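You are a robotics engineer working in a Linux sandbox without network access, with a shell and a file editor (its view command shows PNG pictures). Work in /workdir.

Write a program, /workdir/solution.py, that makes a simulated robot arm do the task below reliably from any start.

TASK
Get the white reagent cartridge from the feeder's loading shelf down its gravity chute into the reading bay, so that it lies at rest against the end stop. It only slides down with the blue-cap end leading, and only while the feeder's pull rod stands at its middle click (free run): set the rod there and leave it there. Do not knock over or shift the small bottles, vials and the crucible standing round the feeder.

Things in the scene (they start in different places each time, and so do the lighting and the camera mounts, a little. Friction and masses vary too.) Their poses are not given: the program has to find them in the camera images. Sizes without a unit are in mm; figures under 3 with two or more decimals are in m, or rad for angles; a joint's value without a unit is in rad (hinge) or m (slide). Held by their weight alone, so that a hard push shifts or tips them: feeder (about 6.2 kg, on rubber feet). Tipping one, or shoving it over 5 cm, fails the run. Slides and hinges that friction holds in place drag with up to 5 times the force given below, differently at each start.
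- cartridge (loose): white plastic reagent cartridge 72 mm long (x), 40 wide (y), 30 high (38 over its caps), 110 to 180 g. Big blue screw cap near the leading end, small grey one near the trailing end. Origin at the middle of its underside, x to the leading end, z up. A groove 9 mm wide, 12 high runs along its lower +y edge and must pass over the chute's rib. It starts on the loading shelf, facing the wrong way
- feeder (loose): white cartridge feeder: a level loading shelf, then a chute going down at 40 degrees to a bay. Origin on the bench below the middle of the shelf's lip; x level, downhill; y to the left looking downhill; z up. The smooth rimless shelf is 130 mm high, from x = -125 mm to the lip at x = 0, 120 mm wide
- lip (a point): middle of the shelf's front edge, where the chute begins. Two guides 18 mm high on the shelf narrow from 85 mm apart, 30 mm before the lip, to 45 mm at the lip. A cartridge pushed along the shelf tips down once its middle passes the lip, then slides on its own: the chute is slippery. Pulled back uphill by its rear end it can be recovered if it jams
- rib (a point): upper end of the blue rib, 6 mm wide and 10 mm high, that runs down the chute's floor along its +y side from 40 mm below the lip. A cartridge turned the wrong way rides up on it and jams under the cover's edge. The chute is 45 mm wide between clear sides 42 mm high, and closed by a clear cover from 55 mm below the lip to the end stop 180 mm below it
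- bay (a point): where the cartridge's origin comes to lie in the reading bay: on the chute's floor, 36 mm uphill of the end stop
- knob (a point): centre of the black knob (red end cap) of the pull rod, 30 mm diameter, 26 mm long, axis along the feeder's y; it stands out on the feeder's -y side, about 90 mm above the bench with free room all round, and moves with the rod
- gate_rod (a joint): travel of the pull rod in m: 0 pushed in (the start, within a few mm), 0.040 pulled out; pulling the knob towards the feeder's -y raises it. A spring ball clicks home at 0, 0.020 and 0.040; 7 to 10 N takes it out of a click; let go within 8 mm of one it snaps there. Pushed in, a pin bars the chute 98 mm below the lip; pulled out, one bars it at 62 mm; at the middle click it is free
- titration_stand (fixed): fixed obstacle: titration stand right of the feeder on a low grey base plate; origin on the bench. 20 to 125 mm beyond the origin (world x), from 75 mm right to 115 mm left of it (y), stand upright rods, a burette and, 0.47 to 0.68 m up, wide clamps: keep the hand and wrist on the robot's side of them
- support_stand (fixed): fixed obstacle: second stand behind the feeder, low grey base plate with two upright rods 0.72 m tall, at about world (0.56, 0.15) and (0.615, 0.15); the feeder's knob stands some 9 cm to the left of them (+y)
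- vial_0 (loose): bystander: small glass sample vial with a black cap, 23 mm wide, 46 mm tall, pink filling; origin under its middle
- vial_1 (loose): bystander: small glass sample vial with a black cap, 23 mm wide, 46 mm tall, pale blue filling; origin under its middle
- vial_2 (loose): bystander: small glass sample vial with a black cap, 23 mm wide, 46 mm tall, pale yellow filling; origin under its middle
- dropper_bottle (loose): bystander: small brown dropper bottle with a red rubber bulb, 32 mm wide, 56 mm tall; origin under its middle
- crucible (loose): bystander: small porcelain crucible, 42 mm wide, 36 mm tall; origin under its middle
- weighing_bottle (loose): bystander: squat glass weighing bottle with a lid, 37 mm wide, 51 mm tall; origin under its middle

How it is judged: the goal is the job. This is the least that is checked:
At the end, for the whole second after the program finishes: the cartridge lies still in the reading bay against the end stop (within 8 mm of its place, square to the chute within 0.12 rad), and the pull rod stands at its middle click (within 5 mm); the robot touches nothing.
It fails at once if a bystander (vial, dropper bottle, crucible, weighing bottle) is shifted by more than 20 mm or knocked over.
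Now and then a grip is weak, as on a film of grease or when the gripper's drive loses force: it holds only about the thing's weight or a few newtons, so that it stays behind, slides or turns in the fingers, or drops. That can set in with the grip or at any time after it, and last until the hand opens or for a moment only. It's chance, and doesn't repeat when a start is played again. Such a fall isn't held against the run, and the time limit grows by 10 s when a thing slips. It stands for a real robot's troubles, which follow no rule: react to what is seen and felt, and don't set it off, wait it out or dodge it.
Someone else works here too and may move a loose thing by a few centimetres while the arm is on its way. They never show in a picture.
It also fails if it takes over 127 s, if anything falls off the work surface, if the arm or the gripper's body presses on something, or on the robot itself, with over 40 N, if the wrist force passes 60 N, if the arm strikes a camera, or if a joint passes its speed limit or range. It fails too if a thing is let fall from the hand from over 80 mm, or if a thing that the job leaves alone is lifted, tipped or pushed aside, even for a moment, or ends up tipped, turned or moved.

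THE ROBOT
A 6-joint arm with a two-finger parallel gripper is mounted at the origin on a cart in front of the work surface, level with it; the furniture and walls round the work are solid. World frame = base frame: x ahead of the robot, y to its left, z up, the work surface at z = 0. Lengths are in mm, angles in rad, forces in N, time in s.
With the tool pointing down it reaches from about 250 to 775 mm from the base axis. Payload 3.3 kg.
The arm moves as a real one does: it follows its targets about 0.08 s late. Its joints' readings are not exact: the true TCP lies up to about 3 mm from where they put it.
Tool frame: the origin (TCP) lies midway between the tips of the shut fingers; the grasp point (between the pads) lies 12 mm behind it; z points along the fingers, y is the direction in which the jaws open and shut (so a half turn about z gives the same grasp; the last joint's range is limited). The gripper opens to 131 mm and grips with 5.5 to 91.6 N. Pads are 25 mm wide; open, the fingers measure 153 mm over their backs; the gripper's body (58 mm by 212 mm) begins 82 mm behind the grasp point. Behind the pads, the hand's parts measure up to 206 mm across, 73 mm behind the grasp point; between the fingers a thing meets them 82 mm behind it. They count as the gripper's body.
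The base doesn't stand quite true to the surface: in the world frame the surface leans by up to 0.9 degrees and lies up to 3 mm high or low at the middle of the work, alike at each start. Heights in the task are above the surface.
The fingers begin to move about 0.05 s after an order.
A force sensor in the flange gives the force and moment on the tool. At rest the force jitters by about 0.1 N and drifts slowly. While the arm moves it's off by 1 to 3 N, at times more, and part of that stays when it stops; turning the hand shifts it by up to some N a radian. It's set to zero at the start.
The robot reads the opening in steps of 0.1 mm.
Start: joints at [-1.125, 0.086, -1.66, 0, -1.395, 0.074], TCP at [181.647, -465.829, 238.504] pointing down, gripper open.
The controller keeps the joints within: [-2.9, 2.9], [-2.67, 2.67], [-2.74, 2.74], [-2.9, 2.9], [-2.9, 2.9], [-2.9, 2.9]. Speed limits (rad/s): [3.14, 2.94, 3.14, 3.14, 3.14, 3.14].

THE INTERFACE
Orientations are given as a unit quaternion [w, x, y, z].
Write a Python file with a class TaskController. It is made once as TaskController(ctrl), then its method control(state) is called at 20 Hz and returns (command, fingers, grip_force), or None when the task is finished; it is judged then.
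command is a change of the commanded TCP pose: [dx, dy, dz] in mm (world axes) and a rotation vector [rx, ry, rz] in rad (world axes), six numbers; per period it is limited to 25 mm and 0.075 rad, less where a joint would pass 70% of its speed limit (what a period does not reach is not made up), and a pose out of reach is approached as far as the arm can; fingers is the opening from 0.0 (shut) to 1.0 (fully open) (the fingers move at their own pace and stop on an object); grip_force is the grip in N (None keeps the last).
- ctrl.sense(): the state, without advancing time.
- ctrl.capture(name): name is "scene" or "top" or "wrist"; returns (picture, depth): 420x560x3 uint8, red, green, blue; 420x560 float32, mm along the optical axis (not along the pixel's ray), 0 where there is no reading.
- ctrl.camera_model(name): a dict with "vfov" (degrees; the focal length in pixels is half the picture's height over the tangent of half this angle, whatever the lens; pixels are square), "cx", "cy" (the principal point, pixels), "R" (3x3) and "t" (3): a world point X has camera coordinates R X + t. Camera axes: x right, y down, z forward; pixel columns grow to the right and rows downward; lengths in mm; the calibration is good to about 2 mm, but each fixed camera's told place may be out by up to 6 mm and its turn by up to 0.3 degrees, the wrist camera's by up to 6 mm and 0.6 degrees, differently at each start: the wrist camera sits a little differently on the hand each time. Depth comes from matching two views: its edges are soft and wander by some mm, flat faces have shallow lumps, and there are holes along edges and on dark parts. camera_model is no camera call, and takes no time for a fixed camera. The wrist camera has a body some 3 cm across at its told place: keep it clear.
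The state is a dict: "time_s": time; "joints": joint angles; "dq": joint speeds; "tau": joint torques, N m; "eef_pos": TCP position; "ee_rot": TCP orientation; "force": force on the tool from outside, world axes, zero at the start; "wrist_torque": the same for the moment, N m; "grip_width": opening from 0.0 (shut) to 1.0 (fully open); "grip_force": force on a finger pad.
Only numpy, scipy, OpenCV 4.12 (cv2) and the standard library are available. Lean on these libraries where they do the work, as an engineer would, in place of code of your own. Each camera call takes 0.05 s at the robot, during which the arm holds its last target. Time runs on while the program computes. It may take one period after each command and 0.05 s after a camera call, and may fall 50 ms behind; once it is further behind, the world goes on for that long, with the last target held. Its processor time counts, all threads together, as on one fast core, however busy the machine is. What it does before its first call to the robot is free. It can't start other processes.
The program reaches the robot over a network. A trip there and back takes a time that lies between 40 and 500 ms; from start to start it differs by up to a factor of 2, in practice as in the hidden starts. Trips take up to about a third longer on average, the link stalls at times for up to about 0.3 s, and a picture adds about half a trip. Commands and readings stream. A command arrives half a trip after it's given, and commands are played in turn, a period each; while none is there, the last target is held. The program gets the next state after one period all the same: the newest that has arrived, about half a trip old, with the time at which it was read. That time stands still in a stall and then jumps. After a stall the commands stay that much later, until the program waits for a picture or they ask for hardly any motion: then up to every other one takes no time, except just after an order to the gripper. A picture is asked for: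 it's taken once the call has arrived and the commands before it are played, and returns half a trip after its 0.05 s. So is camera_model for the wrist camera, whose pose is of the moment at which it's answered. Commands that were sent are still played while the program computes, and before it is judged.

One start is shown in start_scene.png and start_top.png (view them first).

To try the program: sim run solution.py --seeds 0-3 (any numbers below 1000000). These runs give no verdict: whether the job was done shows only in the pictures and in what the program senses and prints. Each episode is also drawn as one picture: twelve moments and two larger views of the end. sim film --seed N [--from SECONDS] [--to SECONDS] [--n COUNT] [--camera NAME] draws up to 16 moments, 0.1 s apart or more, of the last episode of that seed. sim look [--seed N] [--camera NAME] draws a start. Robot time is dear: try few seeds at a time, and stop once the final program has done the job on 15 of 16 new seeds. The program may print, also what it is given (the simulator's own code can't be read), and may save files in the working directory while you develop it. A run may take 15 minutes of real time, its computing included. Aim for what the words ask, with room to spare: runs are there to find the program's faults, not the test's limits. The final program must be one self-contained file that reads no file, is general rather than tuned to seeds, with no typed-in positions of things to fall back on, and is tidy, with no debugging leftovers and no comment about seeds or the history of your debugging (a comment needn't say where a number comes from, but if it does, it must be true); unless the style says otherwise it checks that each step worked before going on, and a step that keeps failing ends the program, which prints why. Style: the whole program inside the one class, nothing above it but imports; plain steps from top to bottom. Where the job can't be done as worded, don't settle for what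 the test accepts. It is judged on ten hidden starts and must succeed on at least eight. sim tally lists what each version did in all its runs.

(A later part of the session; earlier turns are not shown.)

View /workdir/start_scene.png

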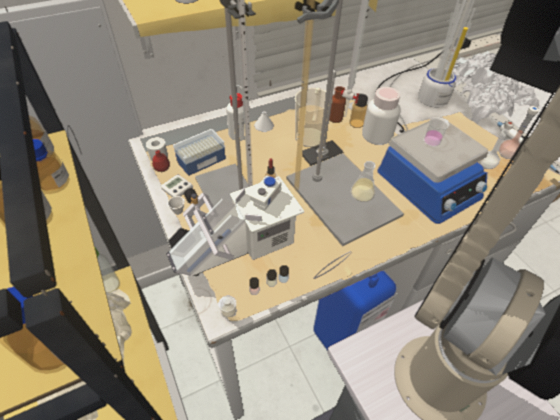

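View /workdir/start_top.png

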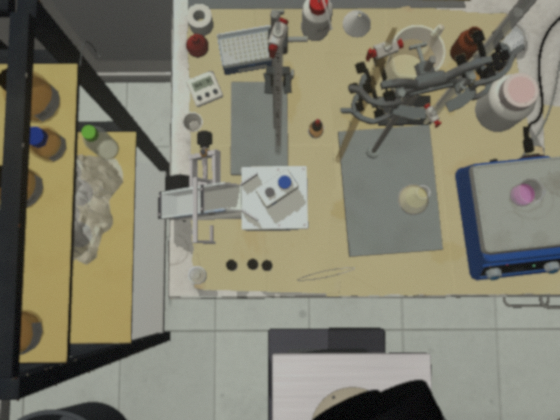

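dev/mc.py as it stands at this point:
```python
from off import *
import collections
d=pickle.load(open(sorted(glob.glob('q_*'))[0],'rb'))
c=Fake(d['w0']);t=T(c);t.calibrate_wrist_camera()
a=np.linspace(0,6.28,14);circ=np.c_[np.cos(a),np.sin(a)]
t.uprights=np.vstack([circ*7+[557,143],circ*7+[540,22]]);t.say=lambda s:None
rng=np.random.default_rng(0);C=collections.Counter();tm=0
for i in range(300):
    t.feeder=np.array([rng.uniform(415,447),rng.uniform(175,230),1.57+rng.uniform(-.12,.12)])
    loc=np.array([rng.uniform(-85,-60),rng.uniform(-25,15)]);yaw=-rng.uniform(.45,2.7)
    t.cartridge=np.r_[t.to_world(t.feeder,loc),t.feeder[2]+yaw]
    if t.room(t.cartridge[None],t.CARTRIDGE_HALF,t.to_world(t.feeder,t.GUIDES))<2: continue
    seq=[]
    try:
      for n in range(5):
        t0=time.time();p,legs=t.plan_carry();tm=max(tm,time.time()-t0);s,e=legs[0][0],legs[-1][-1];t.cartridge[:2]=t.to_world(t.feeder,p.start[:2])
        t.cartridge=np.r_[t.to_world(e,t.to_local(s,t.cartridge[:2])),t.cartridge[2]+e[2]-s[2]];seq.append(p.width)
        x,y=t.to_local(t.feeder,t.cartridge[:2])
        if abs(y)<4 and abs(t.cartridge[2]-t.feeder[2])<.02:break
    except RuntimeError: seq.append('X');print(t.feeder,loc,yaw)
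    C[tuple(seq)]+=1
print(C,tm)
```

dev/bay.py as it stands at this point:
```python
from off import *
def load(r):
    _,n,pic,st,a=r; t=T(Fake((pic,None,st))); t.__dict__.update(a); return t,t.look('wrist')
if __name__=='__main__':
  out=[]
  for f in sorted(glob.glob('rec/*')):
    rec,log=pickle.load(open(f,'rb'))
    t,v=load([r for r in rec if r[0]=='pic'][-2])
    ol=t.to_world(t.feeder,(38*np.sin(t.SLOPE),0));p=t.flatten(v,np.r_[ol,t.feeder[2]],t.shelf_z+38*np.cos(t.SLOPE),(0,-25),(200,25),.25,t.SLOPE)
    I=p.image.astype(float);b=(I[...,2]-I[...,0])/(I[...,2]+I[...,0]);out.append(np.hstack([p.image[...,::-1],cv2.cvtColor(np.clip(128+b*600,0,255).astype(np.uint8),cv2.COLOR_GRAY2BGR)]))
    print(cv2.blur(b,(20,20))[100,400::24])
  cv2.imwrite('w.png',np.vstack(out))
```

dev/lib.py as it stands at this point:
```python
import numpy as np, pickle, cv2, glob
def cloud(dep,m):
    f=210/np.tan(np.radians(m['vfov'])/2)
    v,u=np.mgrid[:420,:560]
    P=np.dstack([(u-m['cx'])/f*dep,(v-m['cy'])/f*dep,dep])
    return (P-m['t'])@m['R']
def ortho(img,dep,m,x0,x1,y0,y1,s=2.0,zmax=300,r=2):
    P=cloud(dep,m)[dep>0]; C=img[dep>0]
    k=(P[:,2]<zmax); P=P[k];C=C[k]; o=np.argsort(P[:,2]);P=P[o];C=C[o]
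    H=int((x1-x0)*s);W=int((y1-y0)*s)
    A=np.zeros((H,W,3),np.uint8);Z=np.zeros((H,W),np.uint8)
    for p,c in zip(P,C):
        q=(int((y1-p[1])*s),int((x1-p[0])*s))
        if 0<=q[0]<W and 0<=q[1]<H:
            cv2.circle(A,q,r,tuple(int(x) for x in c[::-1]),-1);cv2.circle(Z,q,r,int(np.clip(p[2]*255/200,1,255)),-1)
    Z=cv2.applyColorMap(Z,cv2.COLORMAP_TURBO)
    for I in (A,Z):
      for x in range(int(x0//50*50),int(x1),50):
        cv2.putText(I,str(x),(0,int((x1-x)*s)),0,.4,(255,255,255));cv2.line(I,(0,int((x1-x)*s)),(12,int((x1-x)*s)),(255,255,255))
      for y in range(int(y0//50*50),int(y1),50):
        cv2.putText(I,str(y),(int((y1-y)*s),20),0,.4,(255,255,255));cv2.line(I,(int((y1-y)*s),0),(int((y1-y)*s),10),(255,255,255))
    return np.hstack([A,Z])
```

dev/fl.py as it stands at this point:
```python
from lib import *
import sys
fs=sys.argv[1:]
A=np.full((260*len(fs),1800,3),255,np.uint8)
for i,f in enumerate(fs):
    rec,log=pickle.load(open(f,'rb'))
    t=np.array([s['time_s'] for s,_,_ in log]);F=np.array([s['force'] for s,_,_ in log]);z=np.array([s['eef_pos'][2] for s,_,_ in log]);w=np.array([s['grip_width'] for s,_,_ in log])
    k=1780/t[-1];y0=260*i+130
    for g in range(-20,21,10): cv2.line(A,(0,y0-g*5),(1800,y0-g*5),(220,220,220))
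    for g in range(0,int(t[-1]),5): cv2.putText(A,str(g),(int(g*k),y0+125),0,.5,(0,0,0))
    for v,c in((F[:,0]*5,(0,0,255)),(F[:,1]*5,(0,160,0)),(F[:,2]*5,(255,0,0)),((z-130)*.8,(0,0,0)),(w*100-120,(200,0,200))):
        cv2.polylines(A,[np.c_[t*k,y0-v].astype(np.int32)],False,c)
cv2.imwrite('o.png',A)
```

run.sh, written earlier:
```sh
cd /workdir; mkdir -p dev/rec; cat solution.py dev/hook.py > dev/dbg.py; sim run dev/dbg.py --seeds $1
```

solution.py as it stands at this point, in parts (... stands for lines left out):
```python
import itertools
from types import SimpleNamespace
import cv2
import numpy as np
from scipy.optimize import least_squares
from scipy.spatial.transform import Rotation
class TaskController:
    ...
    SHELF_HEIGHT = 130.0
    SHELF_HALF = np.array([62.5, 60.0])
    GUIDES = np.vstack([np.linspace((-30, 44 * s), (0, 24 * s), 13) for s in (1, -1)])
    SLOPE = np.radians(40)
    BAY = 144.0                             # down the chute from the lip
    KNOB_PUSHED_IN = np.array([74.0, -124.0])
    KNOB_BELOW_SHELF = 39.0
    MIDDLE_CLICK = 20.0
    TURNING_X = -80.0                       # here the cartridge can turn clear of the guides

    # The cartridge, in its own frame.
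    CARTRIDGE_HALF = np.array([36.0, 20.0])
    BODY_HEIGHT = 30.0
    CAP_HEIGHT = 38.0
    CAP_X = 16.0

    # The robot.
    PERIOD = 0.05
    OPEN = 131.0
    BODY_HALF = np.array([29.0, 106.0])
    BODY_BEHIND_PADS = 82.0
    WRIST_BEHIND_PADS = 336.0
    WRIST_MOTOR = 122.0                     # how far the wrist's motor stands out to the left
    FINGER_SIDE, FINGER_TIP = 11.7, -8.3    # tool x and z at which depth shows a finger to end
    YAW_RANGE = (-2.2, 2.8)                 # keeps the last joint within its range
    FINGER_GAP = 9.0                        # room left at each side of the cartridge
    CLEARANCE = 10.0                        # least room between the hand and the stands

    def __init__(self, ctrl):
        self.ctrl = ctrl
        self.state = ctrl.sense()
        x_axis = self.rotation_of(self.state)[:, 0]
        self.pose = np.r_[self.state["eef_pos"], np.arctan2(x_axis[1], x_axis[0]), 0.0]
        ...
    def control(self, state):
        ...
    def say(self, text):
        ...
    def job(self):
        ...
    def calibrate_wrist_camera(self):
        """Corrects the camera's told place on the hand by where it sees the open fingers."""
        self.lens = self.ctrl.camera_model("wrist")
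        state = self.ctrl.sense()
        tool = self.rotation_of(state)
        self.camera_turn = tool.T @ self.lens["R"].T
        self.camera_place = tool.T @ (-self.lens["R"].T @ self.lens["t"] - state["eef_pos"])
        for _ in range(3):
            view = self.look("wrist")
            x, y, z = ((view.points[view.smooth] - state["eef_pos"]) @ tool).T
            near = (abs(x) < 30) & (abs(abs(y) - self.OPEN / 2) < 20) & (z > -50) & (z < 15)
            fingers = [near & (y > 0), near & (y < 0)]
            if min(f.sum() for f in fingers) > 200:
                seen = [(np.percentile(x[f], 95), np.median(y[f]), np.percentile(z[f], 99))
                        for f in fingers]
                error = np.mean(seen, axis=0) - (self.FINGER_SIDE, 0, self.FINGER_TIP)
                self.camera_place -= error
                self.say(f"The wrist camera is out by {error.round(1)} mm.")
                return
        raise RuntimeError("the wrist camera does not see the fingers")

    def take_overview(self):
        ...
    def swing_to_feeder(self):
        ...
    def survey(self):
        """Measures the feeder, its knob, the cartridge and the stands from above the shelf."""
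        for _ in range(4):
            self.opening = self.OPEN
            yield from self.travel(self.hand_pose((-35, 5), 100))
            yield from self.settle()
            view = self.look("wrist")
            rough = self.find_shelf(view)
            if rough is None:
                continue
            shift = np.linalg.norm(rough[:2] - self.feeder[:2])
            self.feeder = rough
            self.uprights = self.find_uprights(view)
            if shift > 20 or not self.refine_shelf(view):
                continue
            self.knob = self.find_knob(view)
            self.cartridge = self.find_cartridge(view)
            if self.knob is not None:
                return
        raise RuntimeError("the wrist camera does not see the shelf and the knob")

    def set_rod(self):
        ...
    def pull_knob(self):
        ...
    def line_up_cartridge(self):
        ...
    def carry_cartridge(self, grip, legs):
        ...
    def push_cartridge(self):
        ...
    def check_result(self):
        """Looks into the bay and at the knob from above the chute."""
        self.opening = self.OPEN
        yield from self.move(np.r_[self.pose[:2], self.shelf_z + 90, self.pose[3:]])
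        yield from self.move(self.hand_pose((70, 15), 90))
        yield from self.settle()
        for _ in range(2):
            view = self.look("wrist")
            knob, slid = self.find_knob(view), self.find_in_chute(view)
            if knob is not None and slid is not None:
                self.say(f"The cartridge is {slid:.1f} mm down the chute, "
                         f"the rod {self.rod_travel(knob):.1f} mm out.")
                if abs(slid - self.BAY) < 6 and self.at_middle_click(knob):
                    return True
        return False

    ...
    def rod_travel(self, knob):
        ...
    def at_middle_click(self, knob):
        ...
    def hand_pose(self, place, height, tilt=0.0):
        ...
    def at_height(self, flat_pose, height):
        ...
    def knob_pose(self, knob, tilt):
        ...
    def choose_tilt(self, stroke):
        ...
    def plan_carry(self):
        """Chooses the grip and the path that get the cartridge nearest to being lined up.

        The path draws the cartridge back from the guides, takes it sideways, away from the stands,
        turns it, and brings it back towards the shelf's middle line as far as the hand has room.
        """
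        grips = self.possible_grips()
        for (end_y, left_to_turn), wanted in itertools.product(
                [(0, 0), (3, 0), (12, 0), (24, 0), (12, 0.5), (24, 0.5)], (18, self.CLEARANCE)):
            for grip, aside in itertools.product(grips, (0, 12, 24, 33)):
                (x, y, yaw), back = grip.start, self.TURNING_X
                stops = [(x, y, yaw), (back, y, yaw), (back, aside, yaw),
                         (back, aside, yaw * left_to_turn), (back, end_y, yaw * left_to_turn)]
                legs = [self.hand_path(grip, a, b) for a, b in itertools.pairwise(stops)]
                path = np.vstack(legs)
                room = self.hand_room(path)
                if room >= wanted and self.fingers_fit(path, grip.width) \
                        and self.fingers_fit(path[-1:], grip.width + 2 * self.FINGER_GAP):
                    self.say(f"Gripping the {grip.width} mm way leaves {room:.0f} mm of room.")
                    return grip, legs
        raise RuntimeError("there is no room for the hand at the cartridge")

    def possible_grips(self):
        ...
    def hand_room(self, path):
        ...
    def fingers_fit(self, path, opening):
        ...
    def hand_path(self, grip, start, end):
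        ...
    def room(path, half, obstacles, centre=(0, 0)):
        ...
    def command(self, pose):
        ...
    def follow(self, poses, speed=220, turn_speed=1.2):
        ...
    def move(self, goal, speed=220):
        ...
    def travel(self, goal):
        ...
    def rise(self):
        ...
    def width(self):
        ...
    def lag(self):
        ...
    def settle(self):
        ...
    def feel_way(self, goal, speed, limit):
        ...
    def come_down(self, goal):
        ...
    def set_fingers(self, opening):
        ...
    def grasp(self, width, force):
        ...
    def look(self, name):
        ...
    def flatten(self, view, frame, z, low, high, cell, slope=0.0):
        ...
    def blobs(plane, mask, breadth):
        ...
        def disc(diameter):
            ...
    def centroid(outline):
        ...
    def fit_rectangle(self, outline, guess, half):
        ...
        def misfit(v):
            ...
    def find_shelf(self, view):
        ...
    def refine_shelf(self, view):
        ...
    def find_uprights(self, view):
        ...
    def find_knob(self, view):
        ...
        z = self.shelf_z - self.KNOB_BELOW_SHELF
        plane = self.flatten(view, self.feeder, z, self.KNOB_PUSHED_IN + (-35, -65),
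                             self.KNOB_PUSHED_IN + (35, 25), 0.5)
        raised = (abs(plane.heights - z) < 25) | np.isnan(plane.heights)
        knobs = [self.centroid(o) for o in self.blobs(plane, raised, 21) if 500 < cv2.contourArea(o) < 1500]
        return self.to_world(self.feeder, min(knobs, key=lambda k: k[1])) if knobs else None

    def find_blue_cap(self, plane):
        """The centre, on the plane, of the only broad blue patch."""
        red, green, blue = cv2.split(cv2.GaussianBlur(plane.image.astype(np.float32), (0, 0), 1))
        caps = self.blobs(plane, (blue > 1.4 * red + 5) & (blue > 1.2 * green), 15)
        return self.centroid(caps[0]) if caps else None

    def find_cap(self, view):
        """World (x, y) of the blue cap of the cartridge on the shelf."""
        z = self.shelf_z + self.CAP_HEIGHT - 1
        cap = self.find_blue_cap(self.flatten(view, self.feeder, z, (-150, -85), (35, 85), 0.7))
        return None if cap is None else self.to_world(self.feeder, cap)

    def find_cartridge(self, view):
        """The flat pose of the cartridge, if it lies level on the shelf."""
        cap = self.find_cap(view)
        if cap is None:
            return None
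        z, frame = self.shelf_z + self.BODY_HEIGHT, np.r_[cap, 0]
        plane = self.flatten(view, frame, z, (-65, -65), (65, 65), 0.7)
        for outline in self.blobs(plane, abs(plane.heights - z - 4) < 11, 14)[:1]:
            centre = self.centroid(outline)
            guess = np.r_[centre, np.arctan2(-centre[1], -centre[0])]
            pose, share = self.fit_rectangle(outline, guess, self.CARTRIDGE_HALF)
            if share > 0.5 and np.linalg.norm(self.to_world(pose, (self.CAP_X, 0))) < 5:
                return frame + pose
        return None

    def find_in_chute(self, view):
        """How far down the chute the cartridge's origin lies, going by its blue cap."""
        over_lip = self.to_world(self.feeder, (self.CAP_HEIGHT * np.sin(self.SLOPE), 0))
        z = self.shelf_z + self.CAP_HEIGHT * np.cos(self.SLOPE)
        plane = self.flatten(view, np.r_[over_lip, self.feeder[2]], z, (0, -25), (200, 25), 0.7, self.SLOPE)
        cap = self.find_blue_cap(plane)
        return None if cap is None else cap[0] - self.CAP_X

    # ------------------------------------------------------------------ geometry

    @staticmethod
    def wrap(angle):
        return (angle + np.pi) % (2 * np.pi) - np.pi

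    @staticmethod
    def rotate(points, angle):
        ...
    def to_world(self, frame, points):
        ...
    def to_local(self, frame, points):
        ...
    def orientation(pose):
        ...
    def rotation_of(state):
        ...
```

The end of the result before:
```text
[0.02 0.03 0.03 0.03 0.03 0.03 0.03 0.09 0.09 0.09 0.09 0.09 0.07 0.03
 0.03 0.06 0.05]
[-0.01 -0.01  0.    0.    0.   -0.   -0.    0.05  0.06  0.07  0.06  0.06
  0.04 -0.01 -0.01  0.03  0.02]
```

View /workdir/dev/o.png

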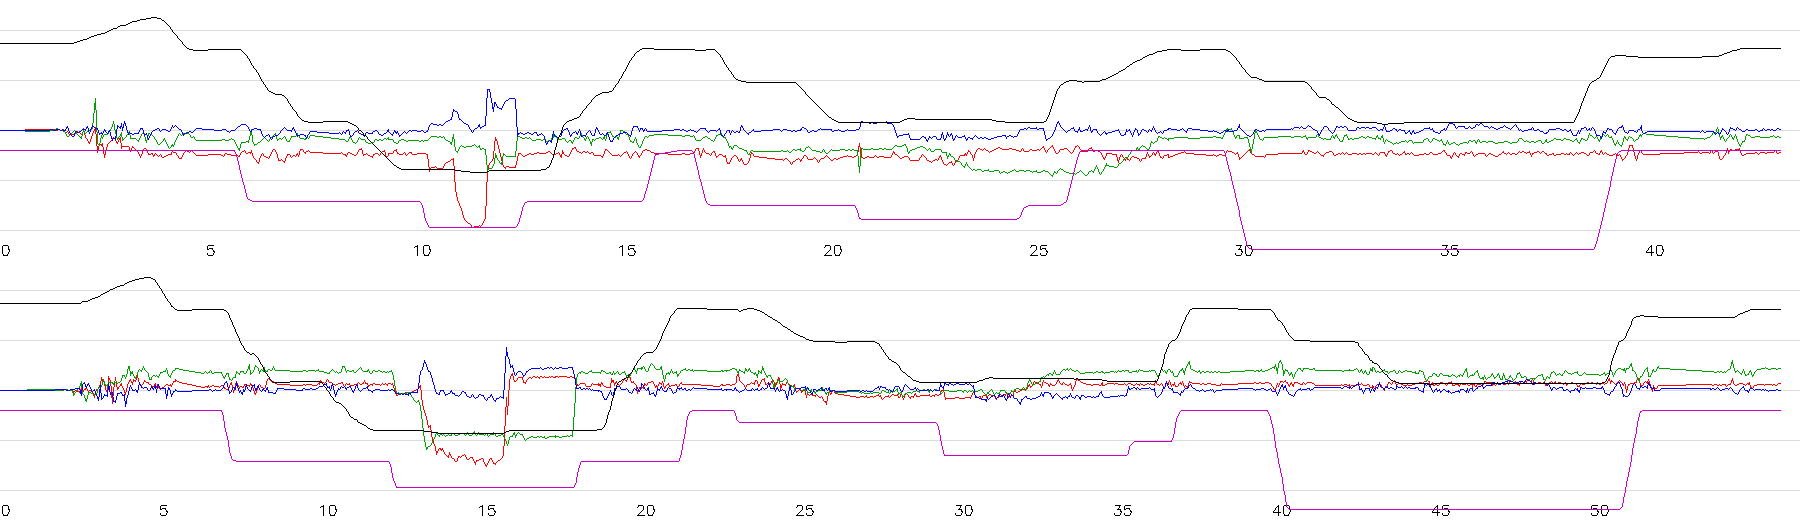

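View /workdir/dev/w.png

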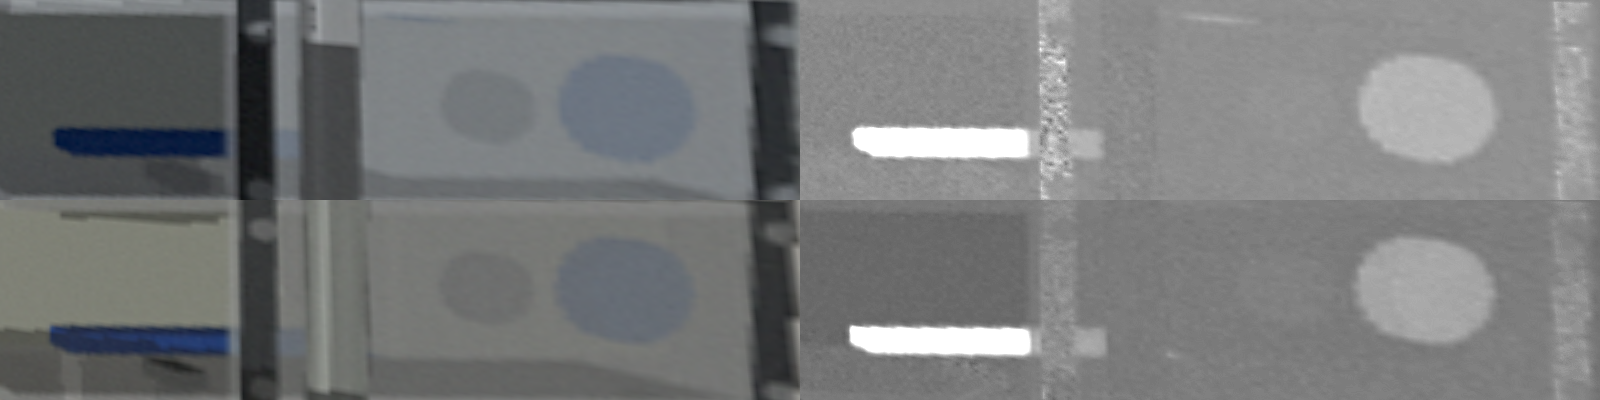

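```bash
cd /workdir; python3 - <<'E'
s=open('solution.py').read()
def rep(a,b):
    global s
    assert a in s,a
    s=s.replace(a,b)
rep("    CAP_HEIGHT = 38.0\n    CAP_X = 16.0\n","    CAP_X, CAP_Z = 16.0, 34.0               # middle of the blue cap\n")
a=s.index('    def find_blue_cap'); b=s.index('    def find_cartridge')
s=s[:a]+'''    def find_blue_patch(self, plane, contrast):
        """The centre, on the plane, of the broad patch that is bluer than the rest."""
        red, _, blue = cv2.split(cv2.GaussianBlur(plane.image.astype(np.float32), (0, 0), 1.5))
        blueness = (blue - red) / (blue + red + 10)
        patches = self.blobs(plane, blueness > np.median(blueness) + contrast, 16)
        return self.centroid(patches[0]) if patches else None

    def find_cap(self, view):
        """World (x, y) of the blue cap of the cartridge on the shelf."""
        plane = self.flatten(view, self.feeder, self.shelf_z + self.CAP_Z, (-150, -85), (35, 85), 0.7)
        cap = self.find_blue_patch(plane, contrast=0.2)
        return None if cap is None else self.to_world(self.feeder, cap)

'''+s[b:]
a=s.index('    def find_in_chute'); b=s.index('    # ------------------------------------------------------------------ geometry')
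s=s[:a]+'''    def find_in_chute(self, view):
        """How far down the chute the cartridge lies, going by its cap, pale behind the cover."""
        over_lip = self.to_world(self.feeder, (self.CAP_Z * np.sin(self.SLOPE), 0))
        z = self.shelf_z + self.CAP_Z * np.cos(self.SLOPE)
        plane = self.flatten(view, np.r_[over_lip, self.feeder[2]], z, (100, -20), (188, 20), 0.7, self.SLOPE)
        cap = self.find_blue_patch(plane, contrast=0.025)
        return None if cap is None else cap[0] - self.CAP_X

'''+s[b:]
rep("self.hand_pose((70, 15), 90)","self.hand_pose((70, 5), 95)")
rep("self.shelf_z + 90, self.pose[3:]","self.shelf_z + 95, self.pose[3:]")
rep('''            view = self.look("wrist")
            knob, slid''','''            view = self.look("wrist")
            self.refine_shelf(view)
            knob, slid''')
rep('''        for (end_y, left_to_turn), wanted in itertools.product(
                [(0, 0), (3, 0), (12, 0), (24, 0), (12, 0.5), (24, 0.5)], (18, self.CLEARANCE)):
''','''        back, front = self.TURNING_X, self.TURNING_X + 16
        ends = [(front, 0, 0, 18), (front, 0, 0, 13), (back, 0, 0, 13), (front, 3, 0, 11),
                (back, 3, 0, 11), (back, 12, 0, 13), (back, 24, 0, 11), (back, 24, 0.5, 11)]
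        for end_x, end_y, left_to_turn, wanted in ends:
''')
rep('''                (x, y, yaw), back = grip.start, self.TURNING_X
''','''                x, y, yaw = grip.start
''')
rep("(back, end_y, yaw * left_to_turn)]","(end_x, end_y, yaw * left_to_turn)]")
rep("    CLEARANCE = 10.0 ","    CLEARANCE = 11.0 ")
open('solution.py','w').write(s)
E
cd dev; python3 mc.py; python3 -c "
from bay import *
for f in sorted(glob.glob('rec/*')):
    rec,log=pickle.load(open(f,'rb'))
    for r in [r for r in rec if r[0]=='pic'][2:]:
        t,v=load(r);cap=t.find_cap(v);ca=t.find_cartridge(v);print(t.find_in_chute(v),cap,None if ca is None else t.to_local(ca,cap))
"
```

```text
[  0.8 s] The wrist camera is out by [-3.2  2.9  0.1] mm.
[444.09 197.19   1.65] [-62.62 -15.95] -0.5232877870828747
[436.07 204.23   1.55] [-76.2  -23.38] -2.66167590880241
[441.89 201.79   1.65] [-80.88 -19.18] -0.9793385138309383
[442.23 198.67   1.53] [-62.61 -21.57] -2.6305017008896447
Counter({(40,): 170, (72,): 94, (40, 72): 29, ('X',): 4}) 0.2656822204589844
None [431.77 125.45] [15.16 -0.58]
None None None
None [431.97 125.42] [15.5  -0.27]
None [431.82 124.53] [15.56 -0.26]
None [427.82 120.22] [15.68  1.29]
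None [428.13 120.43] [17.8   1.21]
146.34298305443983 None None
145.99163399891714 None None
151.4078337841634 None None
None [455.89 140.99] [16.28 -1.64]
None None None
None [455.96 141.13] [16.04 -1.24]
None [458.38 142.29] [17.3   1.55]
None [435.69 154.18] [16.02  1.06]
None [436.25 155.02] [18.64  1.32]
145.78373789197312 None None
145.71616244753972 None None
150.03157043303054 None None
```

```bash
cd /workdir; python3 - <<'E'
s=open('solution.py').read()
def rep(a,b):
    global s
    assert a in s,a
    s=s.replace(a,b)
rep('''(back, 24, 0, 11), (back, 24, 0.5, 11)]''','''(back, 24, 0, 11), (back, 24, 0.5, 11),
                (back, 24, 1, 11), (back, 24, 1, self.CLEARANCE)]''')
rep("    CLEARANCE = 11.0 ","    CLEARANCE = 6.0  ")
open('solution.py','w').write(s)
E
cd dev; python3 mc.py; bash run.sh 2-7 | grep -v '  knob'
```

```text
[  0.8 s] The wrist camera is out by [-3.2  2.9  0.1] mm.
[442.23 198.67   1.53] [-62.61 -21.57] -2.6305017008896447
Counter({(40,): 170, (72,): 94, (40, 72): 31, (40, 40): 1, ('X',): 1}) 0.4267086982727051
seed 2: ran (52.95 s, 0.1 s of it while the program computed)
  peaks (forces smoothed over 0.04 s; joint_speed as a share of its limit): {'wrist_N': 16.74, 'joint_speed': 0.39}
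  printed:
    /workdir/dev/rec/r_1799216737969.pkl
    [  1.1 s] The wrist camera is out by [-4.2  2.2  2.1] mm.
    [  6.6 s] The rod is -1.1 mm out.
    [  6.6 s] Leaning 18 deg leaves 14 mm of room.
    [ 12.9 s] The fingers shut on 29.3 mm.
    [ 20.4 s] The rod is 19.1 mm out.
    [ 20.4 s] The cartridge lies at (-68.3, 5.2), turned -148.6 deg.
    [ 20.4 s] Gripping the 40 mm way leaves 23 mm of room.
    [ 26.7 s] The fingers shut on 39.9 mm.
    [ 38.3 s] The cartridge lies at (-63.5, -0.7), turned -0.7 deg.
    [ 51.3 s] The cartridge is 145.1 mm down the chute, the rod 20.2 mm out.
    [ 51.3 s] Done: the cartridge lies in the bay and the rod is at free run.
seed 3: ran (52.98 s, 0.11 s of it while the program computed)
  peaks (forces smoothed over 0.04 s; joint_speed as a share of its limit): {'wrist_N': 18.24, 'joint_speed': 0.39}
  printed:
    /workdir/dev/rec/r_1799216737806.pkl
    [  1.2 s] The wrist camera is out by [ 0.3  1.3 -0.9] mm.
    [  6.8 s] The rod is 0.1 mm out.
    [  6.8 s] Leaning 7 deg leaves 22 mm of room.
    [ 13.6 s] The fingers shut on 29.3 mm.
    [ 21.6 s] The rod is 19.5 mm out.
    [ 21.6 s] The cartridge lies at (-65.3, 3.7), turned -48.4 deg.
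    [ 21.6 s] Gripping the 40 mm way leaves 22 mm of room.
    [ 27.9 s] The fingers shut on 39.9 mm.
    [ 37.8 s] The cartridge lies at (-63.5, 0.1), turned -0.6 deg.
    [ 51.4 s] The cartridge is 146.9 mm down the chute, the rod 20.4 mm out.
    [ 51.4 s] Done: the cartridge lies in the bay and the rod is at free run.
seed 4: ran (46.23 s, 0.16 s of it while the program computed)
  peaks (forces smoothed over 0.04 s; joint_speed as a share of its limit): {'wrist_N': 18.59, 'joint_speed': 0.41}
  printed:
    /workdir/dev/rec/r_1799216738406.pkl
    [  0.6 s] The wrist camera is out by [1.8 1.3 4.8] mm.
    [  5.5 s] The rod is -1.5 mm out.
    [  5.5 s] Leaning 7 deg leaves 22 mm of room.
    [ 10.7 s] The fingers shut on 29.3 mm.
    [ 18.3 s] The rod is 19.0 mm out.
    [ 18.3 s] The cartridge lies at (-66.0, -9.8), turned -108.3 deg.
    [ 18.3 s] Gripping the 40 mm way leaves 13 mm of room.
    [ 23.0 s] The fingers shut on 40.0 mm.
    [ 33.1 s] The cartridge lies at (-78.5, -0.0), turned 0.2 deg.
    [ 44.7 s] The cartridge is 144.4 mm down the chute, the rod 19.9 mm out.
    [ 44.7 s] Done: the cartridge lies in the bay and the rod is at free run.
seed 5: ran (57.59 s, 0.33 s of it while the program computed)
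  peaks (forces smoothed over 0.04 s; joint_speed as a share of its limit): {'wrist_N': 18.96, 'joint_speed': 0.4}
  printed:
    /workdir/dev/rec/r_1799216737571.pkl
    [  0.8 s] The wrist camera is out by [4.8 2.8 3.6] mm.
    [  5.7 s] The rod is 0.2 mm out.
    [  5.7 s] Leaning 5 deg leaves 23 mm of room.
    [ 11.0 s] The fingers shut on 29.3 mm.
    [ 19.1 s] The rod is 16.9 mm out.
    [ 19.1 s] The cartridge lies at (-77.1, -4.3), turned -149.1 deg.
    [ 19.1 s] Gripping the 40 mm way leaves 15 mm of room.
    [ 24.7 s] The fingers shut on 39.9 mm.
    [ 35.0 s] The cartridge lies at (-78.6, 12.1), turned -0.3 deg.
    [ 35.0 s] Gripping the 72 mm way leaves 31 mm of room.
    [ 39.0 s] The fingers shut on 71.8 mm.
    [ 45.4 s] The cartridge lies at (-63.3, -0.6), turned 0.3 deg.
    [ 56.0 s] The cartridge is 146.8 mm down the chute, the rod 16.7 mm out.
    [ 56.0 s] Done: the cartridge lies in the bay and the rod is at free run.
seed 6: ran (48.78 s, 0.15 s of it while the program computed)
  peaks (forces smoothed over 0.04 s; joint_speed as a share of its limit): {'wrist_N': 17.98, 'joint_speed': 0.4}
  printed:
    /workdir/dev/rec/r_1799216824360.pkl
    [  0.8 s] The wrist camera is out by [-0.   3.  -3.4] mm.
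    [  5.8 s] The rod is -1.7 mm out.
    [  5.8 s] Leaning 17 deg leaves 17 mm of room.
    [ 11.3 s] The fingers shut on 29.3 mm.
    [ 19.3 s] The rod is 19.2 mm out.
    [ 19.3 s] The cartridge lies at (-66.8, -15.1), turned -124.5 deg.
    [ 19.3 s] Gripping the 40 mm way leaves 19 mm of room.
    [ 24.6 s] The fingers shut on 39.9 mm.
    [ 36.0 s] The cartridge lies at (-61.7, -0.1), turned 0.8 deg.
    [ 47.2 s] The cartridge is 145.9 mm down the chute, the rod 19.2 mm out.
    [ 47.2 s] Done: the cartridge lies in the bay and the rod is at free run.
seed 7: ran (50.68 s, 0.05 s of it while the program computed)
  peaks (forces smoothed over 0.04 s; joint_speed as a share of its limit): {'wrist_N': 17.05, 'joint_speed': 0.4}
  printed:
    /workdir/dev/rec/r_1799216824757.pkl
    [  1.1 s] The wrist camera is out by [-0.3 -0.4  0.4] mm.
    [  6.4 s] The rod is -1.8 mm out.
    [  6.4 s] Leaning 9 deg leaves 24 mm of room.
    [ 12.6 s] The fingers shut on 29.3 mm.
    [ 20.9 s] The rod is 19.0 mm out.
    [ 20.9 s] The cartridge lies at (-63.3, -16.1), turned -49.7 deg.
    [ 20.9 s] Gripping the 40 mm way leaves 16 mm of room.
    [ 26.8 s] The fingers shut on 39.9 mm.
    [ 36.3 s] The cartridge lies at (-63.5, 0.3), turned 0.7 deg.
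    [ 49.1 s] The cartridge is 144.9 mm down the chute, the rod 18.5 mm out.
    [ 49.1 s] Done: the cartridge lies in the bay and the rod is at free run.
seed 2 drawn, picture: /workdir/pics/film_16_2.png
seed 3 drawn, picture: /workdir/pics/film_16_3.png
seed 4 drawn, picture: /workdir/pics/film_16_4.png
seed 5 drawn, picture: /workdir/pics/film_16_5.png
seed 6 drawn, picture: /workdir/pics/film_16_6.png
seed 7 drawn, picture: /workdir/pics/film_16_7.png
6 run
```

```bash
cd /workdir/dev; python3 -c "
from lib import *
rec,log=pickle.load(open('rec/r_1799216737571.pkl','rb'))
for s,p,o in log[::2]:
    if 10<s['time_s']<16.5: print(round(s['time_s'],2),p[:3].round(1),s['eef_pos'].round(1),s['force'].round(1),round(s['grip_width']*131,1),round(s['grip_force'],1))
from bay import *
for f in sorted(glob.glob('rec/*')):
    rec,log=pickle.load(open(f,'rb'));o=[]
    for r in [r for r in rec if r[0]=='pic'][2:]:
        t,v=load(r)
        if r[4]['pose'][2]>215: t.refine_shelf(v)
        k=t.find_knob(v)
        if k is not None and not 180<r[4]['pose'][2]<200:o.append(t.to_local(t.feeder,k).round(1).tolist())
    print(t.feeder,round(t.shelf_z,1),o)
"; python3 fl.py $(ls rec/* | tail -6)
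```

View /workdir/dev/o.png

```text
10.01 [565.9 275.2  79.9] [566.3 274.6  87.1] [-1.  -1.4  0.3] 64.0 0.0
10.1 [565.9 275.2  79.9] [566.  274.7  83.7] [-1.1 -1.1  0.2] 64.0 0.0
10.2 [565.9 275.2  79.9] [565.9 274.9  81.6] [-0.9 -1.3 -0.1] 64.0 0.0
10.3 [565.9 275.2  79.9] [565.9 275.   80.5] [-0.9 -1.5 -0.5] 64.0 0.0
10.4 [565.9 275.2  79.9] [565.9 275.   80.3] [-0.9 -1.5  0. ] 64.0 0.0
10.51 [565.9 275.2  79.9] [565.9 275.   80.3] [-0.9 -1.6  0.2] 64.0 0.0
10.61 [565.9 275.2  79.9] [565.9 275.   80.3] [-1.  -1.5 -0.1] 64.0 0.0
10.71 [565.9 275.2  79.9] [565.9 275.   80.3] [-1.  -1.4  0.3] 53.0 0.0
10.81 [565.9 275.2  79.9] [565.9 275.   80.3] [-0.7 -1.4  0.1] 31.1 0.0
10.9 [565.9 275.2  79.9] [566.  274.5  80.2] [-2.3 -2.7  0.8] 29.3 35.0
10.97 [566.9 275.2  79.9] [566.  274.5  80.2] [-1.8 -2.3  0.7] 29.3 35.0
11.1 [568.9 275.1  79.9] [566.  274.5  80.2] [-1.9 -2.5  0.8] 29.3 35.0
11.18 [570.9 275.   79.9] [566.  274.5  80.2] [-1.8 -2.6  0.9] 29.3 35.0
11.3 [572.9 274.9  79.9] [566.  274.5  80.2] [-2.  -2.5  1.2] 29.3 35.0
11.39 [574.9 274.8  79.9] [566.  274.5  80.2] [-1.7 -2.4  2.1] 29.3 35.0
11.5 [576.9 274.7  79.9] [566.5 274.7  79.5] [-6.9 -9.3  5.7] 29.3 35.0
11.6 [577.9 274.6  79.9] [567.1 274.8  78.8] [ -9.  -10.3   6. ] 29.3 35.0
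11.68 [577.9 274.6  79.9] [567.7 274.7  78.3] [-11.2  -9.7   4.1] 29.3 35.0
11.78 [578.9 274.6  79.9] [568.7 274.6  77.5] [-14.7  -8.2   1.6] 29.3 35.0
11.91 [579.9 274.5  79.9] [569.8 274.5  76.6] [-16.9  -8.1  -0.8] 29.3 35.0
12.01 [579.9 274.5  79.9] [570.6 274.5  76.1] [-17.6  -7.2  -0.7] 29.3 35.0
12.09 [580.9 274.5  79.9] [571.1 274.4  76. ] [-17.2  -7.7  -0.7] 29.3 35.0
12.21 [581.9 274.4  79.9] [571.8 274.4  76.1] [-17.4  -7.9  -0.5] 29.3 35.0
12.32 [581.9 274.4  79.9] [572.4 274.4  76.1] [-18.6  -7.2  -1.3] 29.3 35.0
12.38 [582.9 274.4  79.9] [572.8 274.4  76.1] [-18.   -8.   -0.7] 29.3 35.0
12.51 [582.9 274.4  79.9] [573.5 274.3  76. ] [-18.8  -7.8  -1.3] 29.3 35.0
12.61 [583.9 274.3  79.9] [574.1 274.3  76. ] [-19.2  -7.3  -1.4] 29.3 35.0
12.7 [583.9 274.3  79.9] [574.7 274.3  75.9] [-18.6  -7.9  -1.4] 29.3 35.0
12.81 [584.7 274.3  79.9] [574.9 274.3  75.9] [-18.9  -7.4  -1.2] 29.3 35.0
12.91 [585.4 274.2  79.9] [575.6 274.2  75.9] [-18.4  -7.9  -1.9] 29.3 35.0
13.02 [585.4 274.2  79.9] [576.1 274.2  75.8] [-19.1  -7.8  -1.7] 29.3 35.0
13.06 [585.6 274.2  79.9] [576.4 274.2  75.8] [-18.7  -8.   -1.4] 29.3 35.0
13.22 [585.6 274.2  79.9] [577.9 274.2  76.2] [ -4.8 -10.    3.9] 29.3 35.0
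13.3 [585.6 274.2  79.9] [580.9 274.2  78.2] [-6.7 -9.5  9. ] 29.3 35.0
13.41 [585.6 274.2  79.9] [582.6 274.   79.3] [-1.8 -9.1  6.5] 29.3 35.0
13.5 [585.6 274.2  79.9] [583.2 274.   79.7] [-0.8 -8.9  4.1] 29.3 35.0
13.59 [585.6 274.2  79.9] [583.4 274.   79.7] [-0.4 -8.2  4.7] 29.3 35.0
13.71 [585.6 274.2  79.9] [583.4 274.   79.7] [-0.4 -8.5  4.5] 29.3 35.0
13.8 [585.6 274.2  79.9] [583.4 274.   79.7] [-0.3 -8.5  4.6] 29.3 35.0
13.92 [585.6 274.2  79.9] [583.4 274.   79.6] [-0.3 -8.4  4.6] 29.3 35.0
14.0 [585.6 274.2  79.9] [583.4 274.   79.7] [-0.3 -8.6  4.8] 29.3 35.0
14.11 [585.6 274.2  79.9] [583.4 274.   79.6] [-0.4 -8.4  4.6] 29.3 35.0
14.18 [585.6 274.2  79.9] [583.4 274.   79.6] [-0.3 -8.4  4.5] 29.3 35.0
14.32 [585.6 274.2  79.9] [583.4 274.   79.6] [-0.4 -8.7  4.7] 29.3 35.0
14.38 [585.6 274.2  79.9] [583.4 274.   79.7] [-0.1 -8.5  4.6] 29.3 35.0
14.5 [585.6 274.2  79.9] [583.4 274.   79.7] [-0.3 -8.6  4.6] 29.3 35.0
14.59 [585.6 274.2  79.9] [583.4 274.   79.7] [-0.2 -8.4  4.7] 29.3 35.0
14.63 [585.6 274.2  79.9] [583.4 274.   79.7] [-0.1 -8.5  4.7] 29.3 35.0
14.78 [585.6 274.2  79.9] [583.4 274.   79.7] [-0.4 -8.6  4.7] 29.3 35.0
14.92 [585.6 274.2  79.9] [583.4 274.   79.6] [-0.3 -8.4  4.8] 29.3 35.0
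15.01 [585.6 274.2  79.9] [583.4 274.   79.6] [-0.3 -8.4  4.8] 29.3 35.0
15.11 [585.6 274.2  79.9] [583.8 274.4  79.3] [-1.3 -1.3 -0.4] 43.8 0.0
15.18 [585.6 274.2  79.9] [583.9 274.6  79.3] [-1.3 -1.7 -0.3] 57.4 0.0
15.26 [585.6 274.2  83.8] [584.2 274.9  79.6] [-1.9 -1.2 -0.2] 62.9 0.0
15.41 [585.6 274.2  93.7] [585.1 274.6  80. ] [-1.3 -1.6 -0.4] 63.9 0.0
15.51 [585.6 274.2 106.9] [585.3 274.2  80.1] [-1.3 -1.5 -0.6] 64.0 0.0
15.61 [585.6 274.2 120.8] [585.5 274.1  80.1] [-1.4 -1.4 -0.3] 64.0 0.0
15.71 [585.6 274.2 132.6] [586.1 274.3  80.7] [-1.4 -1.7 -1.2] 64.0 0.0
15.81 [585.6 274.2 139.9] [585.7 274.1  84.8] [-0.8 -1.6 -1.7] 64.0 0.0
15.91 [584.7 274.3 141.2] [585.2 273.7  96.2] [-2.1 -2.  -1.3] 64.0 0.0
16.0 [577.7 274.8 143.8] [585.9 274.1 111.2] [-1.2 -2.2  0. ] 64.0 0.0
16.07 [565.7 275.7 148.2] [586.4 274.4 123.2] [-0.9 -1.8  0.7] 64.0 0.0
16.21 [550.3 276.9 153.8] [586.7 274.5 138.5] [-0.8 -1.7  0.6] 64.0 0.0
16.3 [533.6 278.2 159.9] [586.5 274.5 142.4] [-0.4 -1.3  0.8] 64.0 0.0
16.41 [517.3 279.4 165.9] [585.  273.8 144.1] [ 0.4 -2.   0.2] 64.0 0.0
16.49 [503.4 280.5 171. ] [577.2 272.7 145.8] [ 0.4 -1.2 -0.2] 64.0 0.0
[434.86 183.44   1.47] 129.4 [[75.1, -123.5], [71.4, -121.2], [73.9, -144.7], [74.2, -144.2], [71.7, -144.9], [72.0, -144.5], [73.8, -144.5]]
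[430.66 217.22   1.65] 129.9 [[73.9, -122.6], [73.1, -120.4], [73.4, -142.9], [73.0, -143.5], [71.4, -144.8], [71.5, -144.2], [73.4, -143.2]]
[441.36 208.82   1.51] 129.8 [[73.2, -124.2], [72.6, -121.1], [73.2, -141.1], [73.0, -141.0], [73.4, -141.4], [73.0, -140.7]]
[422.69 207.12   1.5 ] 129.5 [[74.3, -124.0], [72.4, -122.6], [74.2, -143.1], [73.9, -143.9], [72.5, -144.4]]
[421.68 183.16   1.48] 130.5 [[72.5, -122.9], [73.3, -120.3], [73.9, -143.0], [74.1, -141.8], [71.9, -144.2]]
[435.69 193.67   1.6 ] 129.2 [[73.4, -122.8], [72.4, -121.2], [72.5, -143.2], [73.1, -143.9], [71.2, -143.9]]
[438.82 180.86   1.51] 129.4 [[73.6, -122.0], [72.2, -121.6], [72.5, -143.7], [73.4, -141.8], [72.0, -143.2]]
[430.78 207.58   1.5 ] 131.0 [[73.6, -122.2], [72.8, -121.5], [73.2, -142.8], [73.3, -142.6], [71.7, -142.5]]
```

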